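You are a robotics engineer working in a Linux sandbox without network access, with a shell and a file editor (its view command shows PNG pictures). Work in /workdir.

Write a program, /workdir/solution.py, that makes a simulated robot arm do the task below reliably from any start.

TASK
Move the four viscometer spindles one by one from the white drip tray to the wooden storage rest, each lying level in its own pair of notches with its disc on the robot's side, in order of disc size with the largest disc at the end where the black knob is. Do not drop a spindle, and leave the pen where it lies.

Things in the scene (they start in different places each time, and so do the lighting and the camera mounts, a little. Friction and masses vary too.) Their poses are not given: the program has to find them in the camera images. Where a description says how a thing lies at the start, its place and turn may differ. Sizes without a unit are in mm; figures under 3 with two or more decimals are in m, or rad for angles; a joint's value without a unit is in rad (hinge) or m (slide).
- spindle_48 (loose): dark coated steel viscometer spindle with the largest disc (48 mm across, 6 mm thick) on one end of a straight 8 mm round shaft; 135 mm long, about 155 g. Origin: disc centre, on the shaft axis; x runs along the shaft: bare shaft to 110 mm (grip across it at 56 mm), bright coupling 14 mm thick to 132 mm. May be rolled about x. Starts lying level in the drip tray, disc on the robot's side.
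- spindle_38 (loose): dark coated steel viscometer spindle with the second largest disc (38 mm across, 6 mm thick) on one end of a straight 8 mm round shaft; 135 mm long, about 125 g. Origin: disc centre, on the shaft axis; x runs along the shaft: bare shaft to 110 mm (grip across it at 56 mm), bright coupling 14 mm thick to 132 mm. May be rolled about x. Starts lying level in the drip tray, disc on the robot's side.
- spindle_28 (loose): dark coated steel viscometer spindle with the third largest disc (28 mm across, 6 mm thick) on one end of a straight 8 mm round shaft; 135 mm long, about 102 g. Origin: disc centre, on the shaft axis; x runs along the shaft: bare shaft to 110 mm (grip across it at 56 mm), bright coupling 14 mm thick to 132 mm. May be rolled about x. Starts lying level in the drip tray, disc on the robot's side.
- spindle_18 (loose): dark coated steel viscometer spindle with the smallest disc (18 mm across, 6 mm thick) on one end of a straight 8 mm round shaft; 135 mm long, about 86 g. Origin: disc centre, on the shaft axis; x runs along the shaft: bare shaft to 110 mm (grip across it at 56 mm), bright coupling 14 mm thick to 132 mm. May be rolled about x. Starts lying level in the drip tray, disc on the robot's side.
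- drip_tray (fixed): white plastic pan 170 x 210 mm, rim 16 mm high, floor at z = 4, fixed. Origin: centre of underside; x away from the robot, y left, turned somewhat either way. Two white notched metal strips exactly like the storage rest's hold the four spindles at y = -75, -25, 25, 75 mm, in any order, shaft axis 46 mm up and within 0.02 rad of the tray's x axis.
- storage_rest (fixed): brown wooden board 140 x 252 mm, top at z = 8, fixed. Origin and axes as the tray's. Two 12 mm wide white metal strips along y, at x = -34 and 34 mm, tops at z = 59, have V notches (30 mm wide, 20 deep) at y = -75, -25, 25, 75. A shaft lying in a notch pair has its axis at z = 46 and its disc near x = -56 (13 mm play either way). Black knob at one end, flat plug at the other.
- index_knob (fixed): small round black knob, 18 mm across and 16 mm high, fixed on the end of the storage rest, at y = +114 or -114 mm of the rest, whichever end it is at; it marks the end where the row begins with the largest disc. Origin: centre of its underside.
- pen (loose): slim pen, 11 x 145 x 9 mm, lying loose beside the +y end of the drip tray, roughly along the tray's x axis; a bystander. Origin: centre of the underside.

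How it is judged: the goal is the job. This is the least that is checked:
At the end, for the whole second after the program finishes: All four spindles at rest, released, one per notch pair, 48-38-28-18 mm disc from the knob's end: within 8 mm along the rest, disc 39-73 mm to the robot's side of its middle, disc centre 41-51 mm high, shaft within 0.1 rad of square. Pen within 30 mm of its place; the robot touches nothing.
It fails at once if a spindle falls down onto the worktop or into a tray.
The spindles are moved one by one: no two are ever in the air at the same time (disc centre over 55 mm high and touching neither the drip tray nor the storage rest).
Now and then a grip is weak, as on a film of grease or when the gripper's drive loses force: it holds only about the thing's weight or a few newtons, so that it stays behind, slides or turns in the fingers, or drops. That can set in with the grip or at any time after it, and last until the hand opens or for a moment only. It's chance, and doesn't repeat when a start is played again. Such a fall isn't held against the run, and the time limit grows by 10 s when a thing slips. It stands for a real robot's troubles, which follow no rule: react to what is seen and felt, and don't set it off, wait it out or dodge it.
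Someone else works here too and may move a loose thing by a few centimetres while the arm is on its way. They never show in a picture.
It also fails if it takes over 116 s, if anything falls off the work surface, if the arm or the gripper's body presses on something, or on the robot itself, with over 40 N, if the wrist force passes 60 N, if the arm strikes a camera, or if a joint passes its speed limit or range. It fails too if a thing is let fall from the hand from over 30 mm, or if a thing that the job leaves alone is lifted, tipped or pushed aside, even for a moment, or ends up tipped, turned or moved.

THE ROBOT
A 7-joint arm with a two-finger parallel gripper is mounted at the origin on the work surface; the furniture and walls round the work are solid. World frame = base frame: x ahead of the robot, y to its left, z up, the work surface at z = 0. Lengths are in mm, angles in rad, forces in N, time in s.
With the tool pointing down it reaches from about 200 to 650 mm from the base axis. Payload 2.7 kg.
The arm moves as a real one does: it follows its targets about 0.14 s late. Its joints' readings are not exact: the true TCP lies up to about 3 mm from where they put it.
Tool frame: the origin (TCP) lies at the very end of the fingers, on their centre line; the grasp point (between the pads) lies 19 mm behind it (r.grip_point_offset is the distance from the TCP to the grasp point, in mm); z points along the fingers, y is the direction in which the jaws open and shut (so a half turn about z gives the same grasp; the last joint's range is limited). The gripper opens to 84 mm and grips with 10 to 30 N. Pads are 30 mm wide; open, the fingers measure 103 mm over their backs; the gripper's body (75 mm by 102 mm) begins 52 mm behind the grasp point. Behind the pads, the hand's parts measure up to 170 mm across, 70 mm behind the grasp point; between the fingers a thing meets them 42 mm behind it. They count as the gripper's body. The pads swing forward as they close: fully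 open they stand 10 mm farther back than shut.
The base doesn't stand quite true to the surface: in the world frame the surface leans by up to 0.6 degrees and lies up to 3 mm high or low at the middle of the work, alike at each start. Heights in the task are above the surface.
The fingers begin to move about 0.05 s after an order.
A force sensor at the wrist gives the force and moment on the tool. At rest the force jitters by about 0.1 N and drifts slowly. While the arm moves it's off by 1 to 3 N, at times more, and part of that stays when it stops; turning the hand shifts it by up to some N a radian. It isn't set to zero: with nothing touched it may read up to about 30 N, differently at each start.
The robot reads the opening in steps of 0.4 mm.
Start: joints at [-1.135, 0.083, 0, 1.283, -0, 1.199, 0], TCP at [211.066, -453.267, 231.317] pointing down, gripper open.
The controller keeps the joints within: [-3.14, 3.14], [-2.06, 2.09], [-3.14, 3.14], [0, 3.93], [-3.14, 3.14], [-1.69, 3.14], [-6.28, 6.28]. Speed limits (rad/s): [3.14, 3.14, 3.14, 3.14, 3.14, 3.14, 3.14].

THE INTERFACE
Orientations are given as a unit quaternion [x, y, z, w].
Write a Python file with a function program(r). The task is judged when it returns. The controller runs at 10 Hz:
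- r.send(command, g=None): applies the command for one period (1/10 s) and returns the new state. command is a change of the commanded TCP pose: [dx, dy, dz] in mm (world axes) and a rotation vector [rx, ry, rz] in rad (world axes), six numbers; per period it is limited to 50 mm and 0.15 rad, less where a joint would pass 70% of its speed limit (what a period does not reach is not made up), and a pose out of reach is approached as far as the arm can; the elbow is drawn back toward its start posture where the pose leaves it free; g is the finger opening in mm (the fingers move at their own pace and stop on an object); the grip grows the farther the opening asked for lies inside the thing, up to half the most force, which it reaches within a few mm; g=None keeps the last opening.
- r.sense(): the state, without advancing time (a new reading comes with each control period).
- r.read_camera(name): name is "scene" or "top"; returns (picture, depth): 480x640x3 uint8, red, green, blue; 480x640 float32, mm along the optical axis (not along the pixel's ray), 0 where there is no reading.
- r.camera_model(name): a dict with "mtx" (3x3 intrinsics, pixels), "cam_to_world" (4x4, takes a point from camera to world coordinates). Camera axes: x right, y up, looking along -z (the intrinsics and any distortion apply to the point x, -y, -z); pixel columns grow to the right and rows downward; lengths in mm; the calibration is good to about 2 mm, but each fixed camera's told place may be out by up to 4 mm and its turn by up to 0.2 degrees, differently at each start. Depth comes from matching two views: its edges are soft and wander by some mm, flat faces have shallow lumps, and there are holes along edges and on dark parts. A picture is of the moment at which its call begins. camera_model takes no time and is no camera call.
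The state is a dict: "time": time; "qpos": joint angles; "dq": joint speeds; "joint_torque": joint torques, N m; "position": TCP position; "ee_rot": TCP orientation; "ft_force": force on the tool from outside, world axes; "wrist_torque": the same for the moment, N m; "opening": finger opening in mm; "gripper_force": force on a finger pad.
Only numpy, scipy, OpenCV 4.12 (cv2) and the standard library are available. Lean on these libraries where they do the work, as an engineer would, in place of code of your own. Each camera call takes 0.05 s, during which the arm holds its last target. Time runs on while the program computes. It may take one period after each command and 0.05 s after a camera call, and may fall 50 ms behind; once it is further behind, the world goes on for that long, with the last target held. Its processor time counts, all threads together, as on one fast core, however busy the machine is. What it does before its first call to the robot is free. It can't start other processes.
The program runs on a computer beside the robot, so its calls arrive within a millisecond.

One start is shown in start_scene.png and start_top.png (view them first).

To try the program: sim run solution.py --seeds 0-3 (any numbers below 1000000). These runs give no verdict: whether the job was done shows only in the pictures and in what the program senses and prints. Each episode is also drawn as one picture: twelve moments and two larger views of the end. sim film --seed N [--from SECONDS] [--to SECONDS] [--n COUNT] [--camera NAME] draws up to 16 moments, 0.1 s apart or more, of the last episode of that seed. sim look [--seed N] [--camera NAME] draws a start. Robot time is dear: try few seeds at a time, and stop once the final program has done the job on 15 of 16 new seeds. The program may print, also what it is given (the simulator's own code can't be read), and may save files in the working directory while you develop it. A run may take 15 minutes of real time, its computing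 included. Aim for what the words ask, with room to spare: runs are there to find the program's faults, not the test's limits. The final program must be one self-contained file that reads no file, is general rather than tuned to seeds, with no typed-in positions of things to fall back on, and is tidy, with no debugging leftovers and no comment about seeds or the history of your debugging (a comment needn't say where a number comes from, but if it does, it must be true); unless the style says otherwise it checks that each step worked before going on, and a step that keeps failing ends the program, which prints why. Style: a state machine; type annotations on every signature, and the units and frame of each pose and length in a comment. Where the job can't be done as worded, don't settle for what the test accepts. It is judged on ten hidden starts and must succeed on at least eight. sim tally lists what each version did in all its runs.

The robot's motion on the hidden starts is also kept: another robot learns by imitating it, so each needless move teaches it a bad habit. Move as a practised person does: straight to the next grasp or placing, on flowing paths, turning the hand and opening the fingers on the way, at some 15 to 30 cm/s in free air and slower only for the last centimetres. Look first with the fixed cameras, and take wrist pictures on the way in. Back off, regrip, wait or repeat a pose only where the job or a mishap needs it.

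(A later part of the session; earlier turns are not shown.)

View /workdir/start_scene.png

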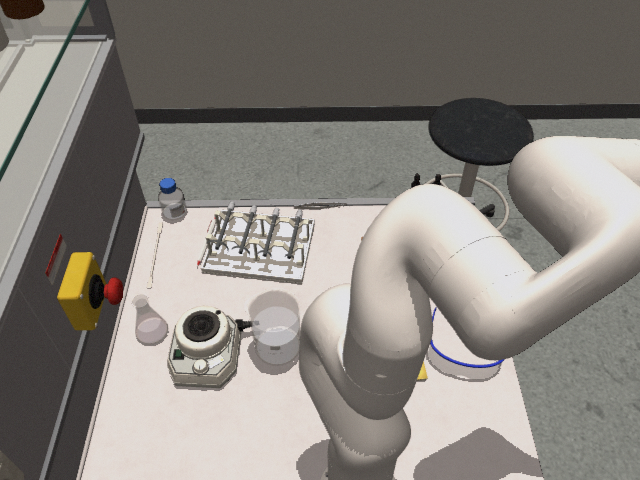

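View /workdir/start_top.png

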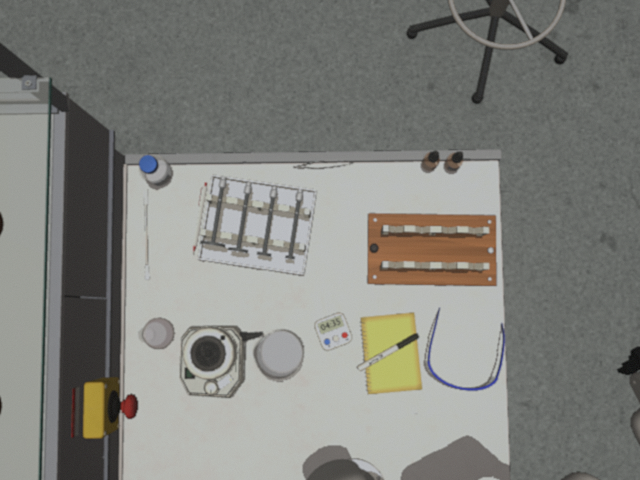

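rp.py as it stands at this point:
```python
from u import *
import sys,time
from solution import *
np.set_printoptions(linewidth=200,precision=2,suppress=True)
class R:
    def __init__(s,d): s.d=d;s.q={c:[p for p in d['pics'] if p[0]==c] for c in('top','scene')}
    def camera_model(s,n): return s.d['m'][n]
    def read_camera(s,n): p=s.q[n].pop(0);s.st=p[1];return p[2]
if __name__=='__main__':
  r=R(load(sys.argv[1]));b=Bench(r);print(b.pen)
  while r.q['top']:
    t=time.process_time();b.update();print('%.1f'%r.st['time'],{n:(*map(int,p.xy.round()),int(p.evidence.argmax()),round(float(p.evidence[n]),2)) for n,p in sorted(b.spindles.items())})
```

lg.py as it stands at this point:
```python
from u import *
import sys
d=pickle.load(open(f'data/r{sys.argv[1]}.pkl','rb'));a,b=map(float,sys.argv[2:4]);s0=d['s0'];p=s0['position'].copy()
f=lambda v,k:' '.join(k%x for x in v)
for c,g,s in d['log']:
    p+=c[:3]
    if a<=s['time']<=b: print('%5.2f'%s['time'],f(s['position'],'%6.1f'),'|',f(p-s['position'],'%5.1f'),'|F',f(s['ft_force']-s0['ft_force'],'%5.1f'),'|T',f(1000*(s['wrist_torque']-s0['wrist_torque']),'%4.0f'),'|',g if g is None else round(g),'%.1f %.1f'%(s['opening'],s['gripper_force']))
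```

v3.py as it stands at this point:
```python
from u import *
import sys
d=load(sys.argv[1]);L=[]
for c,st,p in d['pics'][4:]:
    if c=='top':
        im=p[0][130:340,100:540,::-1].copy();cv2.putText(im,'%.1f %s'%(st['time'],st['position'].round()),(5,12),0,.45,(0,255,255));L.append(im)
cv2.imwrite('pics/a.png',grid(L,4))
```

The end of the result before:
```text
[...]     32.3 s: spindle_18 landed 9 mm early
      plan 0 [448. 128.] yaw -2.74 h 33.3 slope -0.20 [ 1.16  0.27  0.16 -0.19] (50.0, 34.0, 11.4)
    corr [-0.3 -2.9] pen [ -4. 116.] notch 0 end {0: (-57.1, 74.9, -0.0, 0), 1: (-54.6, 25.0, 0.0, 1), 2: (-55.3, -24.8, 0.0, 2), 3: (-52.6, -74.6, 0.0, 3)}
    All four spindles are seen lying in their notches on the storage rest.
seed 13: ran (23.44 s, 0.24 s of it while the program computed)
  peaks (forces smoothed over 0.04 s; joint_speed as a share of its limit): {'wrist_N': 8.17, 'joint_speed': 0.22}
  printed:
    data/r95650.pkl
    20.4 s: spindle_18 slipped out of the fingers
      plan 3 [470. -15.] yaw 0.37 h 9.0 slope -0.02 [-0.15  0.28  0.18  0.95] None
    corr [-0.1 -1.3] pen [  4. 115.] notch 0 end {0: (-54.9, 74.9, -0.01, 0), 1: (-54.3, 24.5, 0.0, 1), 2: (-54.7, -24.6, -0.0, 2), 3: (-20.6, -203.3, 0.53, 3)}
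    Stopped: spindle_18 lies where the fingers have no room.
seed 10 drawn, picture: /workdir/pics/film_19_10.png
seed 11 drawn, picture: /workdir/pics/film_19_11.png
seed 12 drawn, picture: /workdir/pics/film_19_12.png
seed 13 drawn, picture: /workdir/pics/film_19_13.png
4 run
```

```bash
cd /workdir; cat > v4.py <<'E'
from rp import *
L=[]
for a in sys.argv[1:]:
    n,t=a.split(':');r=R(load(n));b=Bench(r)
    ps=[p for p in r.q['top'] if p[1]['time']>=float(t)][:3];ps=[p for p in ps if p[1]['time']<ps[0][1]['time']+.3]
    r.q['top']=list(ps);v=b.eyes.look(len(ps))
    im=cv2.resize(v.colour[...,::-1].astype('u1'),None,fx=2,fy=2,interpolation=cv2.INTER_CUBIC)
    h=cv2.resize(cv2.applyColorMap(np.clip((v.height+10)*3,0,255).astype('u1'),cv2.COLORMAP_TURBO),None,fx=2,fy=2)
    for s in b.eyes.find_spindles(v):
        q=((s.to_bench([[0,0],[132,0]])-MAP_ORIGIN)/MAP_STEP*2+.5).round().astype(int)
        cv2.line(h,q[0],q[1],(255,255,255));cv2.circle(im,q[0],2,(0,255,0),-1)
    f=lambda x:x[260:1160,220:680].transpose(1,0,2)[::-1,::-1]
    o=np.hstack([f(im),f(h)]).copy();cv2.putText(o,'%s %.1f'%(n,ps[0][1]['time']),(5,20),0,.7,(0,255,255),2);L.append(o)
cv2.imwrite('pics/a.png',np.vstack(L))
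E
python3 v4.py 54748:12.5 30195:21 26553:7 26553:35 95650:20.5; python3 lg.py 30195 23.0 24.3;echo; python3 lg.py 54748 14.8 19.5; echo; python3 lg.py 26553 28.5 32.8
```

View /workdir/pics/a.png

```text
23.05  397.0 -163.8  123.7 |  14.8  29.4  -4.5 |F  -2.0   0.3   0.2 |T  -74   32   92 | 34 34.0 0.0
23.15  408.9 -141.4  120.3 |  15.3  30.5  -4.7 |F   0.3   0.3   1.1 |T  -68   29   79 | 34 34.0 0.0
23.25  421.3 -118.0  116.7 |  15.4  30.6  -4.7 |F   0.9  -1.4   0.0 |T  -45   24   96 | 34 34.0 0.0
23.35  433.7  -94.5  113.0 |  15.3  30.5  -5.4 |F   1.0   1.1   0.9 |T  -62   30   94 | 34 34.0 0.0
23.45  446.2  -71.3  108.3 |  14.3  28.9 -11.2 |F   1.2   1.5   0.9 |T  -59   24   91 | 34 34.0 0.0
23.55  458.0  -49.6   99.2 |  11.1  23.4 -20.5 |F   1.4   1.6  -0.6 |T  -37    8   98 | 34 34.0 0.0
23.65  467.1  -32.1   83.6 |   6.2  14.1 -25.7 |F  -1.3   1.6   0.2 |T   -7    9   92 | 34 34.0 0.0
23.75  472.0  -21.3   64.6 |   2.7   5.8 -20.9 |F   1.7   1.8  -0.2 |T  -22   13  100 | 34 34.0 0.0
23.85  474.0  -16.6   49.2 |   1.0   1.7 -12.0 |F  10.0  -4.2  13.7 |T -1256 -1248  253 | 34 34.0 6.3
23.95  475.8  -15.8   43.7 |  -1.8  -0.8  10.5 |F   5.3  -1.7   2.4 |T -478 -763  217 | None 34.0 2.6
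24.05  475.1  -16.2   49.7 |  -1.1  -0.4   8.5 |F   3.9  -0.6  -2.8 |T -151 -461  156 | None 34.0 1.2
24.15  474.1  -16.5   57.0 |  -0.0  -0.0  12.6 |F   0.4   0.1  -0.8 |T  -53   38   79 | None 34.0 0.0
24.25  473.5  -16.8   66.9 |  -0.8  -2.0  17.5 |F  -0.5  -1.0  -1.5 |T  -51   36   88 | None 34.0 0.0

14.85  410.6 -188.3  114.0 |  17.5  28.2  -4.4 |F  -0.0   1.0  -1.2 |T -381 -239  438 | 26 26.0 0.0
14.95  424.6 -166.7  110.4 |  17.2  27.9  -6.6 |F   1.1   0.4  -0.6 |T -385 -265  443 | 26 26.0 0.0
15.05  438.5 -145.5  104.9 |  15.2  25.2 -12.7 |F   1.7   0.8   1.3 |T -386 -288  467 | 26 26.0 0.0
15.15  450.5 -126.9   95.2 |   9.2  15.9 -16.7 |F   2.1  -1.1   0.9 |T -359 -328  493 | 26 26.0 0.0
15.25  457.8 -114.5   83.0 |   3.7   6.3 -13.1 |F  -1.0   1.8  -0.9 |T -353 -351  498 | 26 26.0 0.0
15.35  460.6 -109.1   73.1 |   1.4   1.6  -7.2 |F   0.1   0.3  -0.3 |T -385 -338  512 | 26 26.0 0.0
15.45  461.5 -107.4   67.0 |   0.7   0.4  -5.1 |F  -0.5   0.1   0.8 |T -389 -322  516 | 26 26.0 0.0
15.55  462.0 -107.0   62.9 |   0.3   0.1  -4.9 |F   1.0   0.1  -0.4 |T -387 -320  502 | 26 26.0 0.0
15.65  462.3 -106.9   59.0 |   0.1  -0.0  -5.0 |F  -0.0  -0.0   0.6 |T -389 -319  526 | 26 26.0 0.0
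15.75  462.4 -106.9   55.1 |  -0.0  -0.0  -5.1 |F  -0.1  -0.9   0.6 |T -400 -318  512 | 26 26.0 0.0
15.85  462.4 -106.9   51.2 |  -0.0  -0.0  -5.1 |F   0.8  -0.2  -0.0 |T -387 -327  515 | 26 26.0 0.0
15.95  462.4 -106.9   47.2 |  -0.0  -0.0  -5.1 |F   0.2   0.0   0.3 |T -393 -334  528 | 26 26.0 0.0
16.05  462.3 -106.9   43.3 |   0.0  -0.0  -4.2 |F   0.6  -0.2   0.6 |T -402 -316  515 | 26 26.0 0.0
16.15  462.3 -106.9   40.1 |   0.1  -0.0  -3.0 |F   0.9  -0.5   0.3 |T -384 -325  534 | 26 26.0 0.0
16.25  462.2 -106.9   37.9 |   0.2  -0.0  -0.8 |F   0.4  -0.4   0.3 |T -381 -321  517 | 26 26.0 0.0
16.35  462.2 -106.9   37.2 |   0.2  -0.0  -0.0 |F   0.2  -0.5   0.0 |T -393 -325  528 | 26 26.0 0.0
16.45  462.3 -106.9   37.1 |   0.1  -0.0   0.0 |F   0.2  -0.2   0.0 |T -402 -326  513 | 0 20.1 0.0
16.55  462.5 -107.1   37.2 |  -0.2   0.2  -0.1 |F   2.6  -3.0   3.1 |T -828 -648  483 | 0 7.0 15.7
16.65  462.8 -107.4   37.6 |  -0.4   0.3   0.3 |F   1.2  -1.5  -0.1 |T -568 -546  495 | 0 7.0 15.1
16.75  462.5 -107.4   38.3 |  -0.1   0.4   4.0 |F   0.7  -1.1  -0.7 |T -502 -426  501 | None 7.0 14.9
16.85  461.8 -107.2   42.0 |   0.6   0.1  13.2 |F  -0.4   0.1  -1.3 |T -374 -379  514 | None 7.0 14.8
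16.95  461.5 -107.1   52.4 |   1.0  -1.1  23.7 |F  -0.4  -0.5  -3.3 |T -363 -370  524 | None 7.0 14.8
17.05  462.2 -108.1   69.6 |   0.8  -4.6  22.9 |F  -0.1   1.8  -1.8 |T -350 -369  488 | None 7.0 14.8
17.15  463.6 -111.7   86.4 |   0.3  -9.3  14.1 |F  -0.9   0.9   0.8 |T -361 -325  471 | None 7.0 14.8
17.25  465.0 -118.8   96.7 |   0.2 -13.7   3.1 |F  -1.2   0.3  -0.2 |T -369 -299  440 | None 7.0 14.8
17.35  466.1 -128.8   98.4 |   0.0 -11.8  -7.9 |F  -0.2  -0.8   1.1 |T -384 -232  384 | None 7.0 14.8
17.45  466.7 -137.9   91.7 |  -0.1  -6.9 -18.6 |F   1.2  -0.6   0.8 |T -391 -152  363 | None 7.0 14.8
17.55  466.8 -143.3   77.2 |  -0.1  -2.1 -23.2 |F   0.8   0.6  -1.1 |T -368 -147  329 | None 7.0 14.8
17.65  466.3 -145.2   60.0 |   0.4  -0.3 -16.3 |F  -2.2  -0.6  -2.7 |T -364 -125  339 | None 7.0 14.8
17.75  465.8 -145.3   47.2 |   0.9  -0.2  -8.1 |F  -0.4  -1.2  -0.3 |T -337 -143  318 | None 7.0 14.8
17.85  465.8 -145.2   40.5 |   0.8  -0.0  -3.8 |F   0.5  -0.1  -1.3 |T -338 -141  326 | None 7.0 14.8
17.95  466.0 -145.2   37.0 |   0.6  -0.0  -2.8 |F   0.6  -0.7  -0.9 |T -352 -132  327 | None 7.0 14.8
18.05  466.3 -145.1   34.5 |   0.4  -0.0  -2.8 |F   0.4  -0.4  -0.9 |T -335 -138  324 | None 7.0 14.8
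18.15  466.3 -145.1   32.0 |   0.3  -0.0  -2.9 |F   0.3  -0.4  -1.3 |T -341 -130  320 | None 7.0 14.8
18.25  466.3 -145.0   29.7 |   0.3  -0.0  -1.7 |F  -0.2  -0.8  -0.5 |T -429 -159  296 | None 7.0 14.9
18.35  466.7 -145.6   28.6 |  -0.1   0.6  -1.8 |F   0.0  -2.3   1.4 |T -671 -151  286 | None 7.0 15.2
18.45  467.1 -146.1   27.7 |  -0.4   0.7  -2.1 |F  -0.4  -3.3   2.6 |T -794 -161  303 | None 7.0 15.3
18.55  467.0 -146.3   26.9 |   0.0   0.2   0.8 |F  -0.3  -0.5  -0.5 |T -340 -124  321 | 34 13.2 0.0
18.70  467.0 -146.1   27.4 |   0.1  -0.0   0.3 |F   0.1  -0.2  -0.3 |T -338 -134  324 | None 33.7 0.0
18.80  466.9 -146.1   28.2 |   0.1  -0.0   3.9 |F  -0.1  -0.4  -1.1 |T -340 -135  331 | 34 34.0 0.0
18.90  466.6 -145.9   31.9 |   0.5  -0.2  12.8 |F  -0.2  -0.0  -0.7 |T -343 -131  306 | 34 34.0 0.0
19.00  466.3 -145.5   42.2 |   0.9   1.9  23.1 |F   0.3  -0.1  -1.9 |T -352 -125  328 | 34 34.0 0.0
19.10  466.9 -143.2   59.3 |   1.3  10.5  23.7 |F  -1.4  -0.4  -0.1 |T -370 -126  329 | 34 34.0 0.0
19.20  468.3 -134.6   77.2 |   1.5  22.2  17.3 |F  -1.2  -1.9  -1.2 |T -377 -127  299 | 34 34.0 0.0
19.30  470.3 -117.3   90.4 |   1.8  31.3   8.5 |F  -1.1  -0.8   1.0 |T -370 -118  308 | 34 34.0 0.0
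19.40  472.5  -93.4   97.1 |   1.8  34.1   2.0 |F   0.8  -0.4   2.3 |T -343 -122  299 | 34 34.0 0.0
19.50  474.6  -66.9   99.1 |   1.9  34.5   0.0 |F   0.4  -0.5   1.2 |T -327 -115  297 | 34 34.0 0.0

28.55  291.3 -340.8  193.6 |  19.2  28.2  -9.4 |F  -2.2  -2.1   0.7 |T  -95  -79 -314 | 34 34.0 0.0
28.65  306.8 -318.9  186.3 |  19.2  28.2  -9.4 |F  -1.1   1.7  -0.2 |T  -86  -81 -341 | 34 34.0 0.0
28.75  322.2 -297.0  179.0 |  19.2  28.2  -9.4 |F   0.3   1.1   0.2 |T  -96  -87 -338 | 34 34.0 0.0
28.85  337.6 -275.2  171.6 |  19.2  28.3  -9.4 |F  -0.6   0.6   2.4 |T  -80  -75 -336 | 34 34.0 0.0
28.95  353.0 -253.3  164.3 |  19.3  28.3  -9.4 |F  -1.4  -0.3   0.0 |T  -88  -92 -320 | 34 34.0 0.0
29.05  368.5 -231.5  157.0 |  19.3  28.4  -9.4 |F  -0.6  -0.8   1.3 |T  -90  -95 -326 | 34 34.0 0.0
29.20  387.2 -204.3  147.9 |  16.0  23.0  -7.7 |F  -0.4  -2.7   0.8 |T  -98  -58 -332 | 34 34.0 0.0
29.30  400.0 -186.9  142.0 |  18.7  27.5  -9.2 |F   2.5  -0.8   0.9 |T  -98  -82 -334 | 34 34.0 0.0
29.40  414.9 -166.0  135.0 |  19.3  28.5  -9.5 |F  -0.5  -1.0   2.1 |T -101  -77 -338 | 34 34.0 0.0
29.50  430.2 -144.2  127.7 |  19.3  28.6  -9.6 |F  -1.6  -0.1   1.0 |T  -78  -90 -321 | 34 34.0 0.0
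29.60  445.7 -122.4  120.1 |  18.7  27.7 -12.5 |F  -0.2   0.7   0.8 |T  -77  -76 -340 | 34 34.0 0.0
29.70  460.7 -101.5  110.0 |  16.1  24.5 -19.4 |F  -1.3   0.4  -0.9 |T  -61 -101 -327 | 34 34.0 0.0
29.80  473.7  -83.4   94.8 |  10.4  16.7 -27.2 |F  -0.3  -0.6   1.5 |T  -53 -105 -331 | 34 34.0 0.0
29.90  482.0  -71.0   74.3 |   3.7   6.6 -28.2 |F   0.1  -0.7   0.3 |T  -43 -107 -327 | 34 34.0 0.0
30.00  484.9  -65.5   53.2 |   0.8   1.1 -20.0 |F   1.1  -0.2  -1.3 |T  -64  -97 -330 | 34 34.0 0.0
30.10  485.0  -64.2   38.0 |   0.7  -0.2  -8.9 |F  -0.3   0.9  -1.7 |T  -69  -86 -347 | 34 34.0 0.0
30.20  484.9  -64.1   30.6 |   0.8  -0.3  -3.5 |F  -0.2   0.8   0.2 |T  -89  -79 -312 | 34 34.0 0.0
30.30  485.2  -64.3   27.7 |   0.5  -0.1  -0.6 |F  -0.0  -0.1  -0.6 |T  -91  -85 -326 | 0 28.2 0.0
30.40  485.4  -64.3   27.0 |   0.3  -0.1   0.1 |F  -0.3  -0.2   0.3 |T  -91  -98 -336 | 0 13.2 0.0
30.50  485.6  -64.6   27.0 |   0.1   0.2   0.1 |F  -0.5  -0.6   0.4 |T -195  -45 -329 | 0 7.0 16.4
30.60  485.6  -64.6   27.0 |   0.1   0.0   0.1 |F  -0.7  -0.5   0.2 |T -132  -33 -345 | 0 7.0 16.5
30.70  485.4  -64.6   27.4 |   0.3  -0.0   3.8 |F  -0.0   0.5  -1.3 |T  -86  -67 -347 | None 7.0 16.3
30.80  484.9  -64.5   30.7 |   0.8  -0.1  12.4 |F  -0.2   1.1  -2.6 |T  -95  -57 -332 | None 7.0 16.3
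30.90  484.6  -64.3   40.5 |   0.8   1.6  22.3 |F   0.4  -0.7  -3.3 |T -102  -62 -327 | None 7.0 16.3
31.00  484.7  -62.3   56.9 |  -0.4   9.3  23.9 |F  -0.1  -0.0  -2.4 |T -143  -93 -333 | None 7.0 16.3
31.10  484.5  -54.6   74.7 |  -2.4  20.0  18.2 |F  -0.3  -1.3   1.2 |T -146  -73 -343 | None 7.0 16.3
31.20  483.1  -38.8   88.3 |  -4.0  29.6  10.1 |F   0.2   0.3   0.7 |T -130  -73 -352 | None 7.0 16.3
31.30  480.7  -16.1   96.0 |  -4.8  33.0   3.0 |F   1.3   1.4   0.5 |T -104  -80 -343 | None 7.0 16.3
31.40  477.5    9.7   98.5 |  -4.7  33.5   0.5 |F  -2.5  -1.6   1.2 |T  -97  -57 -327 | None 7.0 16.3
31.50  474.1   35.9   98.9 |  -4.5  33.5   0.1 |F  -0.6  -0.0   0.5 |T  -86  -61 -333 | None 7.0 16.3
31.60  470.9   62.1   98.8 |  -4.4  33.5  -0.8 |F  -0.4  -0.8   1.1 |T  -85  -72 -349 | None 7.0 16.3
31.70  467.8   88.2   97.4 |  -4.4  32.3  -5.9 |F  -0.1  -1.1  -0.7 |T  -78  -77 -337 | None 7.0 16.3
31.80  465.1  112.7   92.3 |  -3.7  24.5 -13.5 |F   0.6  -1.0  -0.9 |T  -54  -57 -326 | None 7.0 16.3
31.90  462.9  131.5   81.4 |  -2.5  13.9 -21.3 |F  -0.6   0.4   0.2 |T  -28  -77 -324 | None 7.0 16.3
32.00  461.3  142.2   65.1 |  -1.0   4.2 -22.5 |F  -0.7  -0.6  -1.1 |T  -34  -59 -326 | None 7.0 16.3
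32.10  460.2  145.9   48.3 |   0.2   0.6 -15.0 |F  -0.5   1.4  -1.2 |T  -64  -64 -329 | None 7.0 16.3
32.20  459.9  146.6   36.8 |   0.4  -0.2  -7.8 |F   0.2   2.2  13.5 |T  354  -65 -302 | None 7.0 25.6
32.30  462.6  148.4   33.9 |  -2.2  -1.8  -7.4 |F  -5.3   2.7  25.1 |T   59  912 -432 | None 7.0 36.1
32.40  463.9  149.6   33.5 |  -1.4  -1.3   0.4 |F  -1.2   8.0  15.6 |T  814  330 -347 | 34 12.4 9.5
32.55  463.6  150.0   35.2 |  -1.1  -1.7  -1.3 |F  -5.5   1.5   9.4 |T  -80  951 -485 | None 33.7 7.7
32.65  462.9  149.8   35.6 |  -0.4  -1.5   2.4 |F  -1.9   2.0   3.0 |T  131  214 -382 | None 34.0 6.2
32.75  461.9  148.8   38.2 |   0.5  -0.5  11.8 |F  -1.0   0.9  -1.7 |T  -90  -44 -325 | None 34.0 0.0
```

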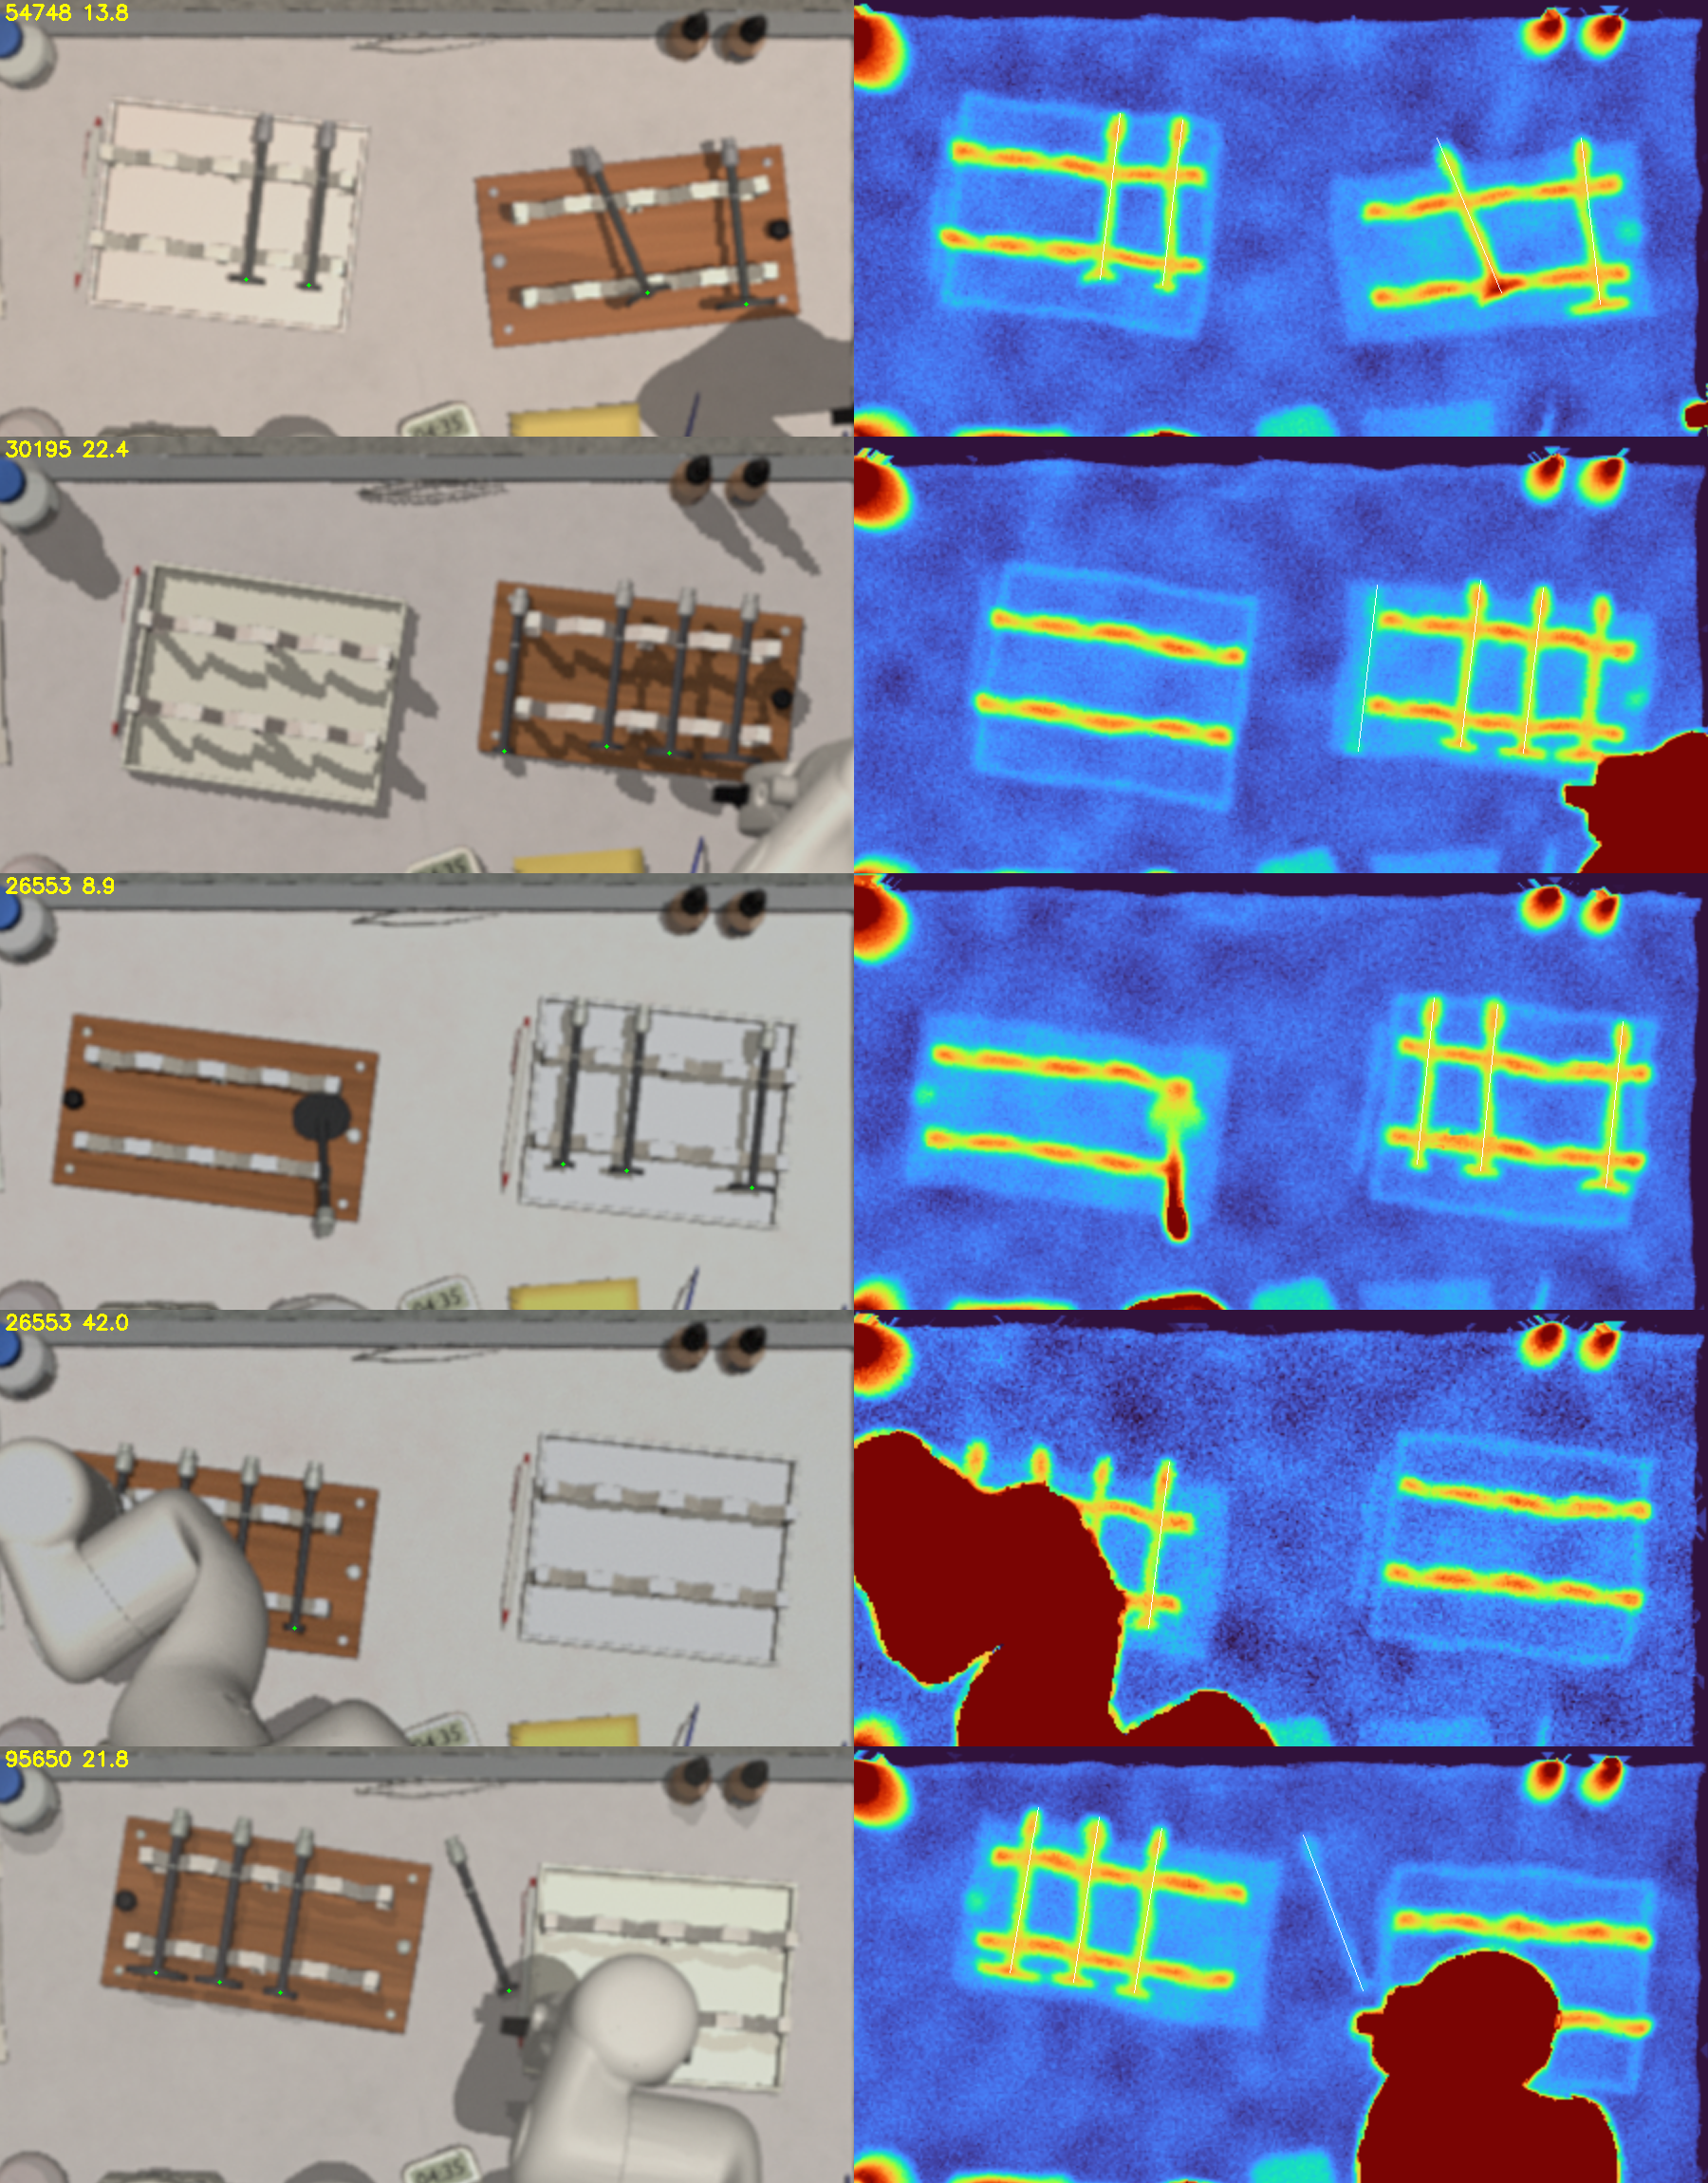

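```bash
cd /workdir; cat > t4.py <<'E'
from rp import *
import glob
r=R(load('95650'));b=Bench(r)
while len(r.q['top'])>3:r.q['top'].pop(0)
b.spindles.clear();b.update(3);s=b.spindles[3]
print(b.fixture_tops(s.to_bench(lattice(np.arange(40,90,6),np.arange(-30,31,3)))).round().astype(int))
for f in sorted(glob.glob('data/r*.pkl')):
    d=pickle.load(open(f,'rb'));S=[l[2] for l in d['log']];T=np.array([s['wrist_torque'][1] for s in S])*1000
    held=np.array([6<s['opening']<8 for s in S]);z=np.array([s['position'][2] for s in S]);o=[]
    for i in np.flatnonzero(held[1:]&~held[:-1]):
        o.append(T[i+5:i+10].mean()-T[i-6:i-1].mean())
    if len(o)==4: print(f,(np.array(o)/[1.52,1.23,1,.84]-[36-53,46-53,57-56,69-59]).round(1))
E
python3 t4.py; python3 lg.py 54748 0 40 | awk -F'|' '{split($3,a," "); if (a[4]>7||a[3]>7||a[3]<-7) print}'; python3 lg.py 54748 11.8 13
```

```text
[[18 18 18 18 18 18  0  0  0  0  0  0  0  0  0  0  0  0  0  0  0]
 [18 18 18 18 18  0  0  0  0  0  0  0  0  0  0  0  0  0  0  0  0]
 [18 18 18 18  0  0  0  0  0  0  0  0  0  0  0  0  0  0  0  0  0]
 [18 18 18  0  0  0  0  0  0  0  0  0  0  0  0  0  0  0  0  0  0]
 [18 18  0  0  0  0  0  0  0  0  0  0  0  0  0  0  0  0  0  0  0]
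 [18  0  0  0  0  0  0  0  0  0  0  0  0  0  0  0  0  0  0  0  0]
 [ 0  0  0  0  0  0  0  0  0  0  0  0  0  0  0  0  0  0  0  0  0]
 [ 0  0  0  0  0  0  0  0  0  0  0  0  0  0  0  0  0  0  0  0  0]
 [ 0  0  0  0  0  0  0  0  0  0  0  0  0  0  0  0  0  0  0  0  0]]
data/r15151.pkl [ 2.9 -8.8 -2.7 -3.9]
data/r23939.pkl [ 8.  -7.9 -8.8 -8.3]
data/r30195.pkl [10.4  3.4 -3.2  5.3]
data/r55547.pkl [ -6.4 -11.9  -1.9  -9. ]
data/r58544.pkl [ 10.4  -2.2 -12.2 -10.8]
data/r85455.pkl [ -5.3  -5.6 -17.3  -3.6]
data/r86863.pkl [10.3 -7.8 -4.3  7.3]
data/r95650.pkl [ -0.9  -8.7 -15.1 -12.9]
12.25  468.8 -146.2   55.7 |  -2.2   0.1 -10.2 |F  -9.9  -7.9  49.6 |T -691 1551  454 | 34 5.5 25.3
27.55  461.3  -47.0   26.5 |  -0.3   0.4  -2.1 |F  -3.7  -1.0  10.5 |T -457  507  285 | None 7.0 17.9
11.85  471.8  -82.5   99.9 |  -3.0 -33.7  -4.9 |F  -0.7  -0.5  -1.3 |T -366 -123  300 | None 7.0 16.0
11.95  470.3 -108.2   95.6 |  -2.8 -26.6 -12.9 |F   1.2  -1.6   1.3 |T -357 -114  304 | 11 10.6 0.0
12.05  469.0 -128.6   85.4 |  -2.2 -15.5 -21.3 |F   0.0  -0.7  -0.8 |T -398 -115  309 | 0 5.1 0.0
12.15  467.8 -140.5   69.2 |  -1.1  -4.9 -23.7 |F   2.2  -1.7   0.8 |T -395 -113  322 | None 0.0 0.0
12.25  468.8 -146.2   55.7 |  -2.2   0.1 -10.2 |F  -9.9  -7.9  49.6 |T -691 1551  454 | 34 5.5 25.3
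12.35  468.5 -148.1   50.1 |  -1.9   1.7  -4.6 |F   0.9  -0.3  -1.0 |T -340  -86  310 | 34 20.9 0.0
12.45  466.4 -146.7   46.0 |   0.2   0.3  -0.5 |F  -0.0  -0.4  -0.0 |T -340 -117  329 | 34 33.7 0.0
12.55  466.3 -146.4   45.9 |   0.3  -0.0   3.7 |F  -0.1  -0.7  -0.6 |T -382 -157  302 | None 34.0 0.1
12.65  466.1 -146.2   49.3 |   0.5  -0.2  11.9 |F   0.8  -0.5  -1.1 |T -347 -134  324 | None 34.0 0.0
12.75  465.8 -146.3   58.7 |  -0.8  -2.1  19.8 |F   1.0  -0.4  -0.5 |T -335 -117  310 | None 34.0 0.0
12.85  464.4 -148.5   73.5 |  -7.2  -9.2  19.8 |F   1.2  -0.6  -0.4 |T -306 -149  317 | None 34.0 0.0
12.95  458.5 -156.2   88.5 | -15.5 -18.5  15.8 |F   2.4   0.1   1.1 |T -300 -160  320 | None 34.0 0.0
```

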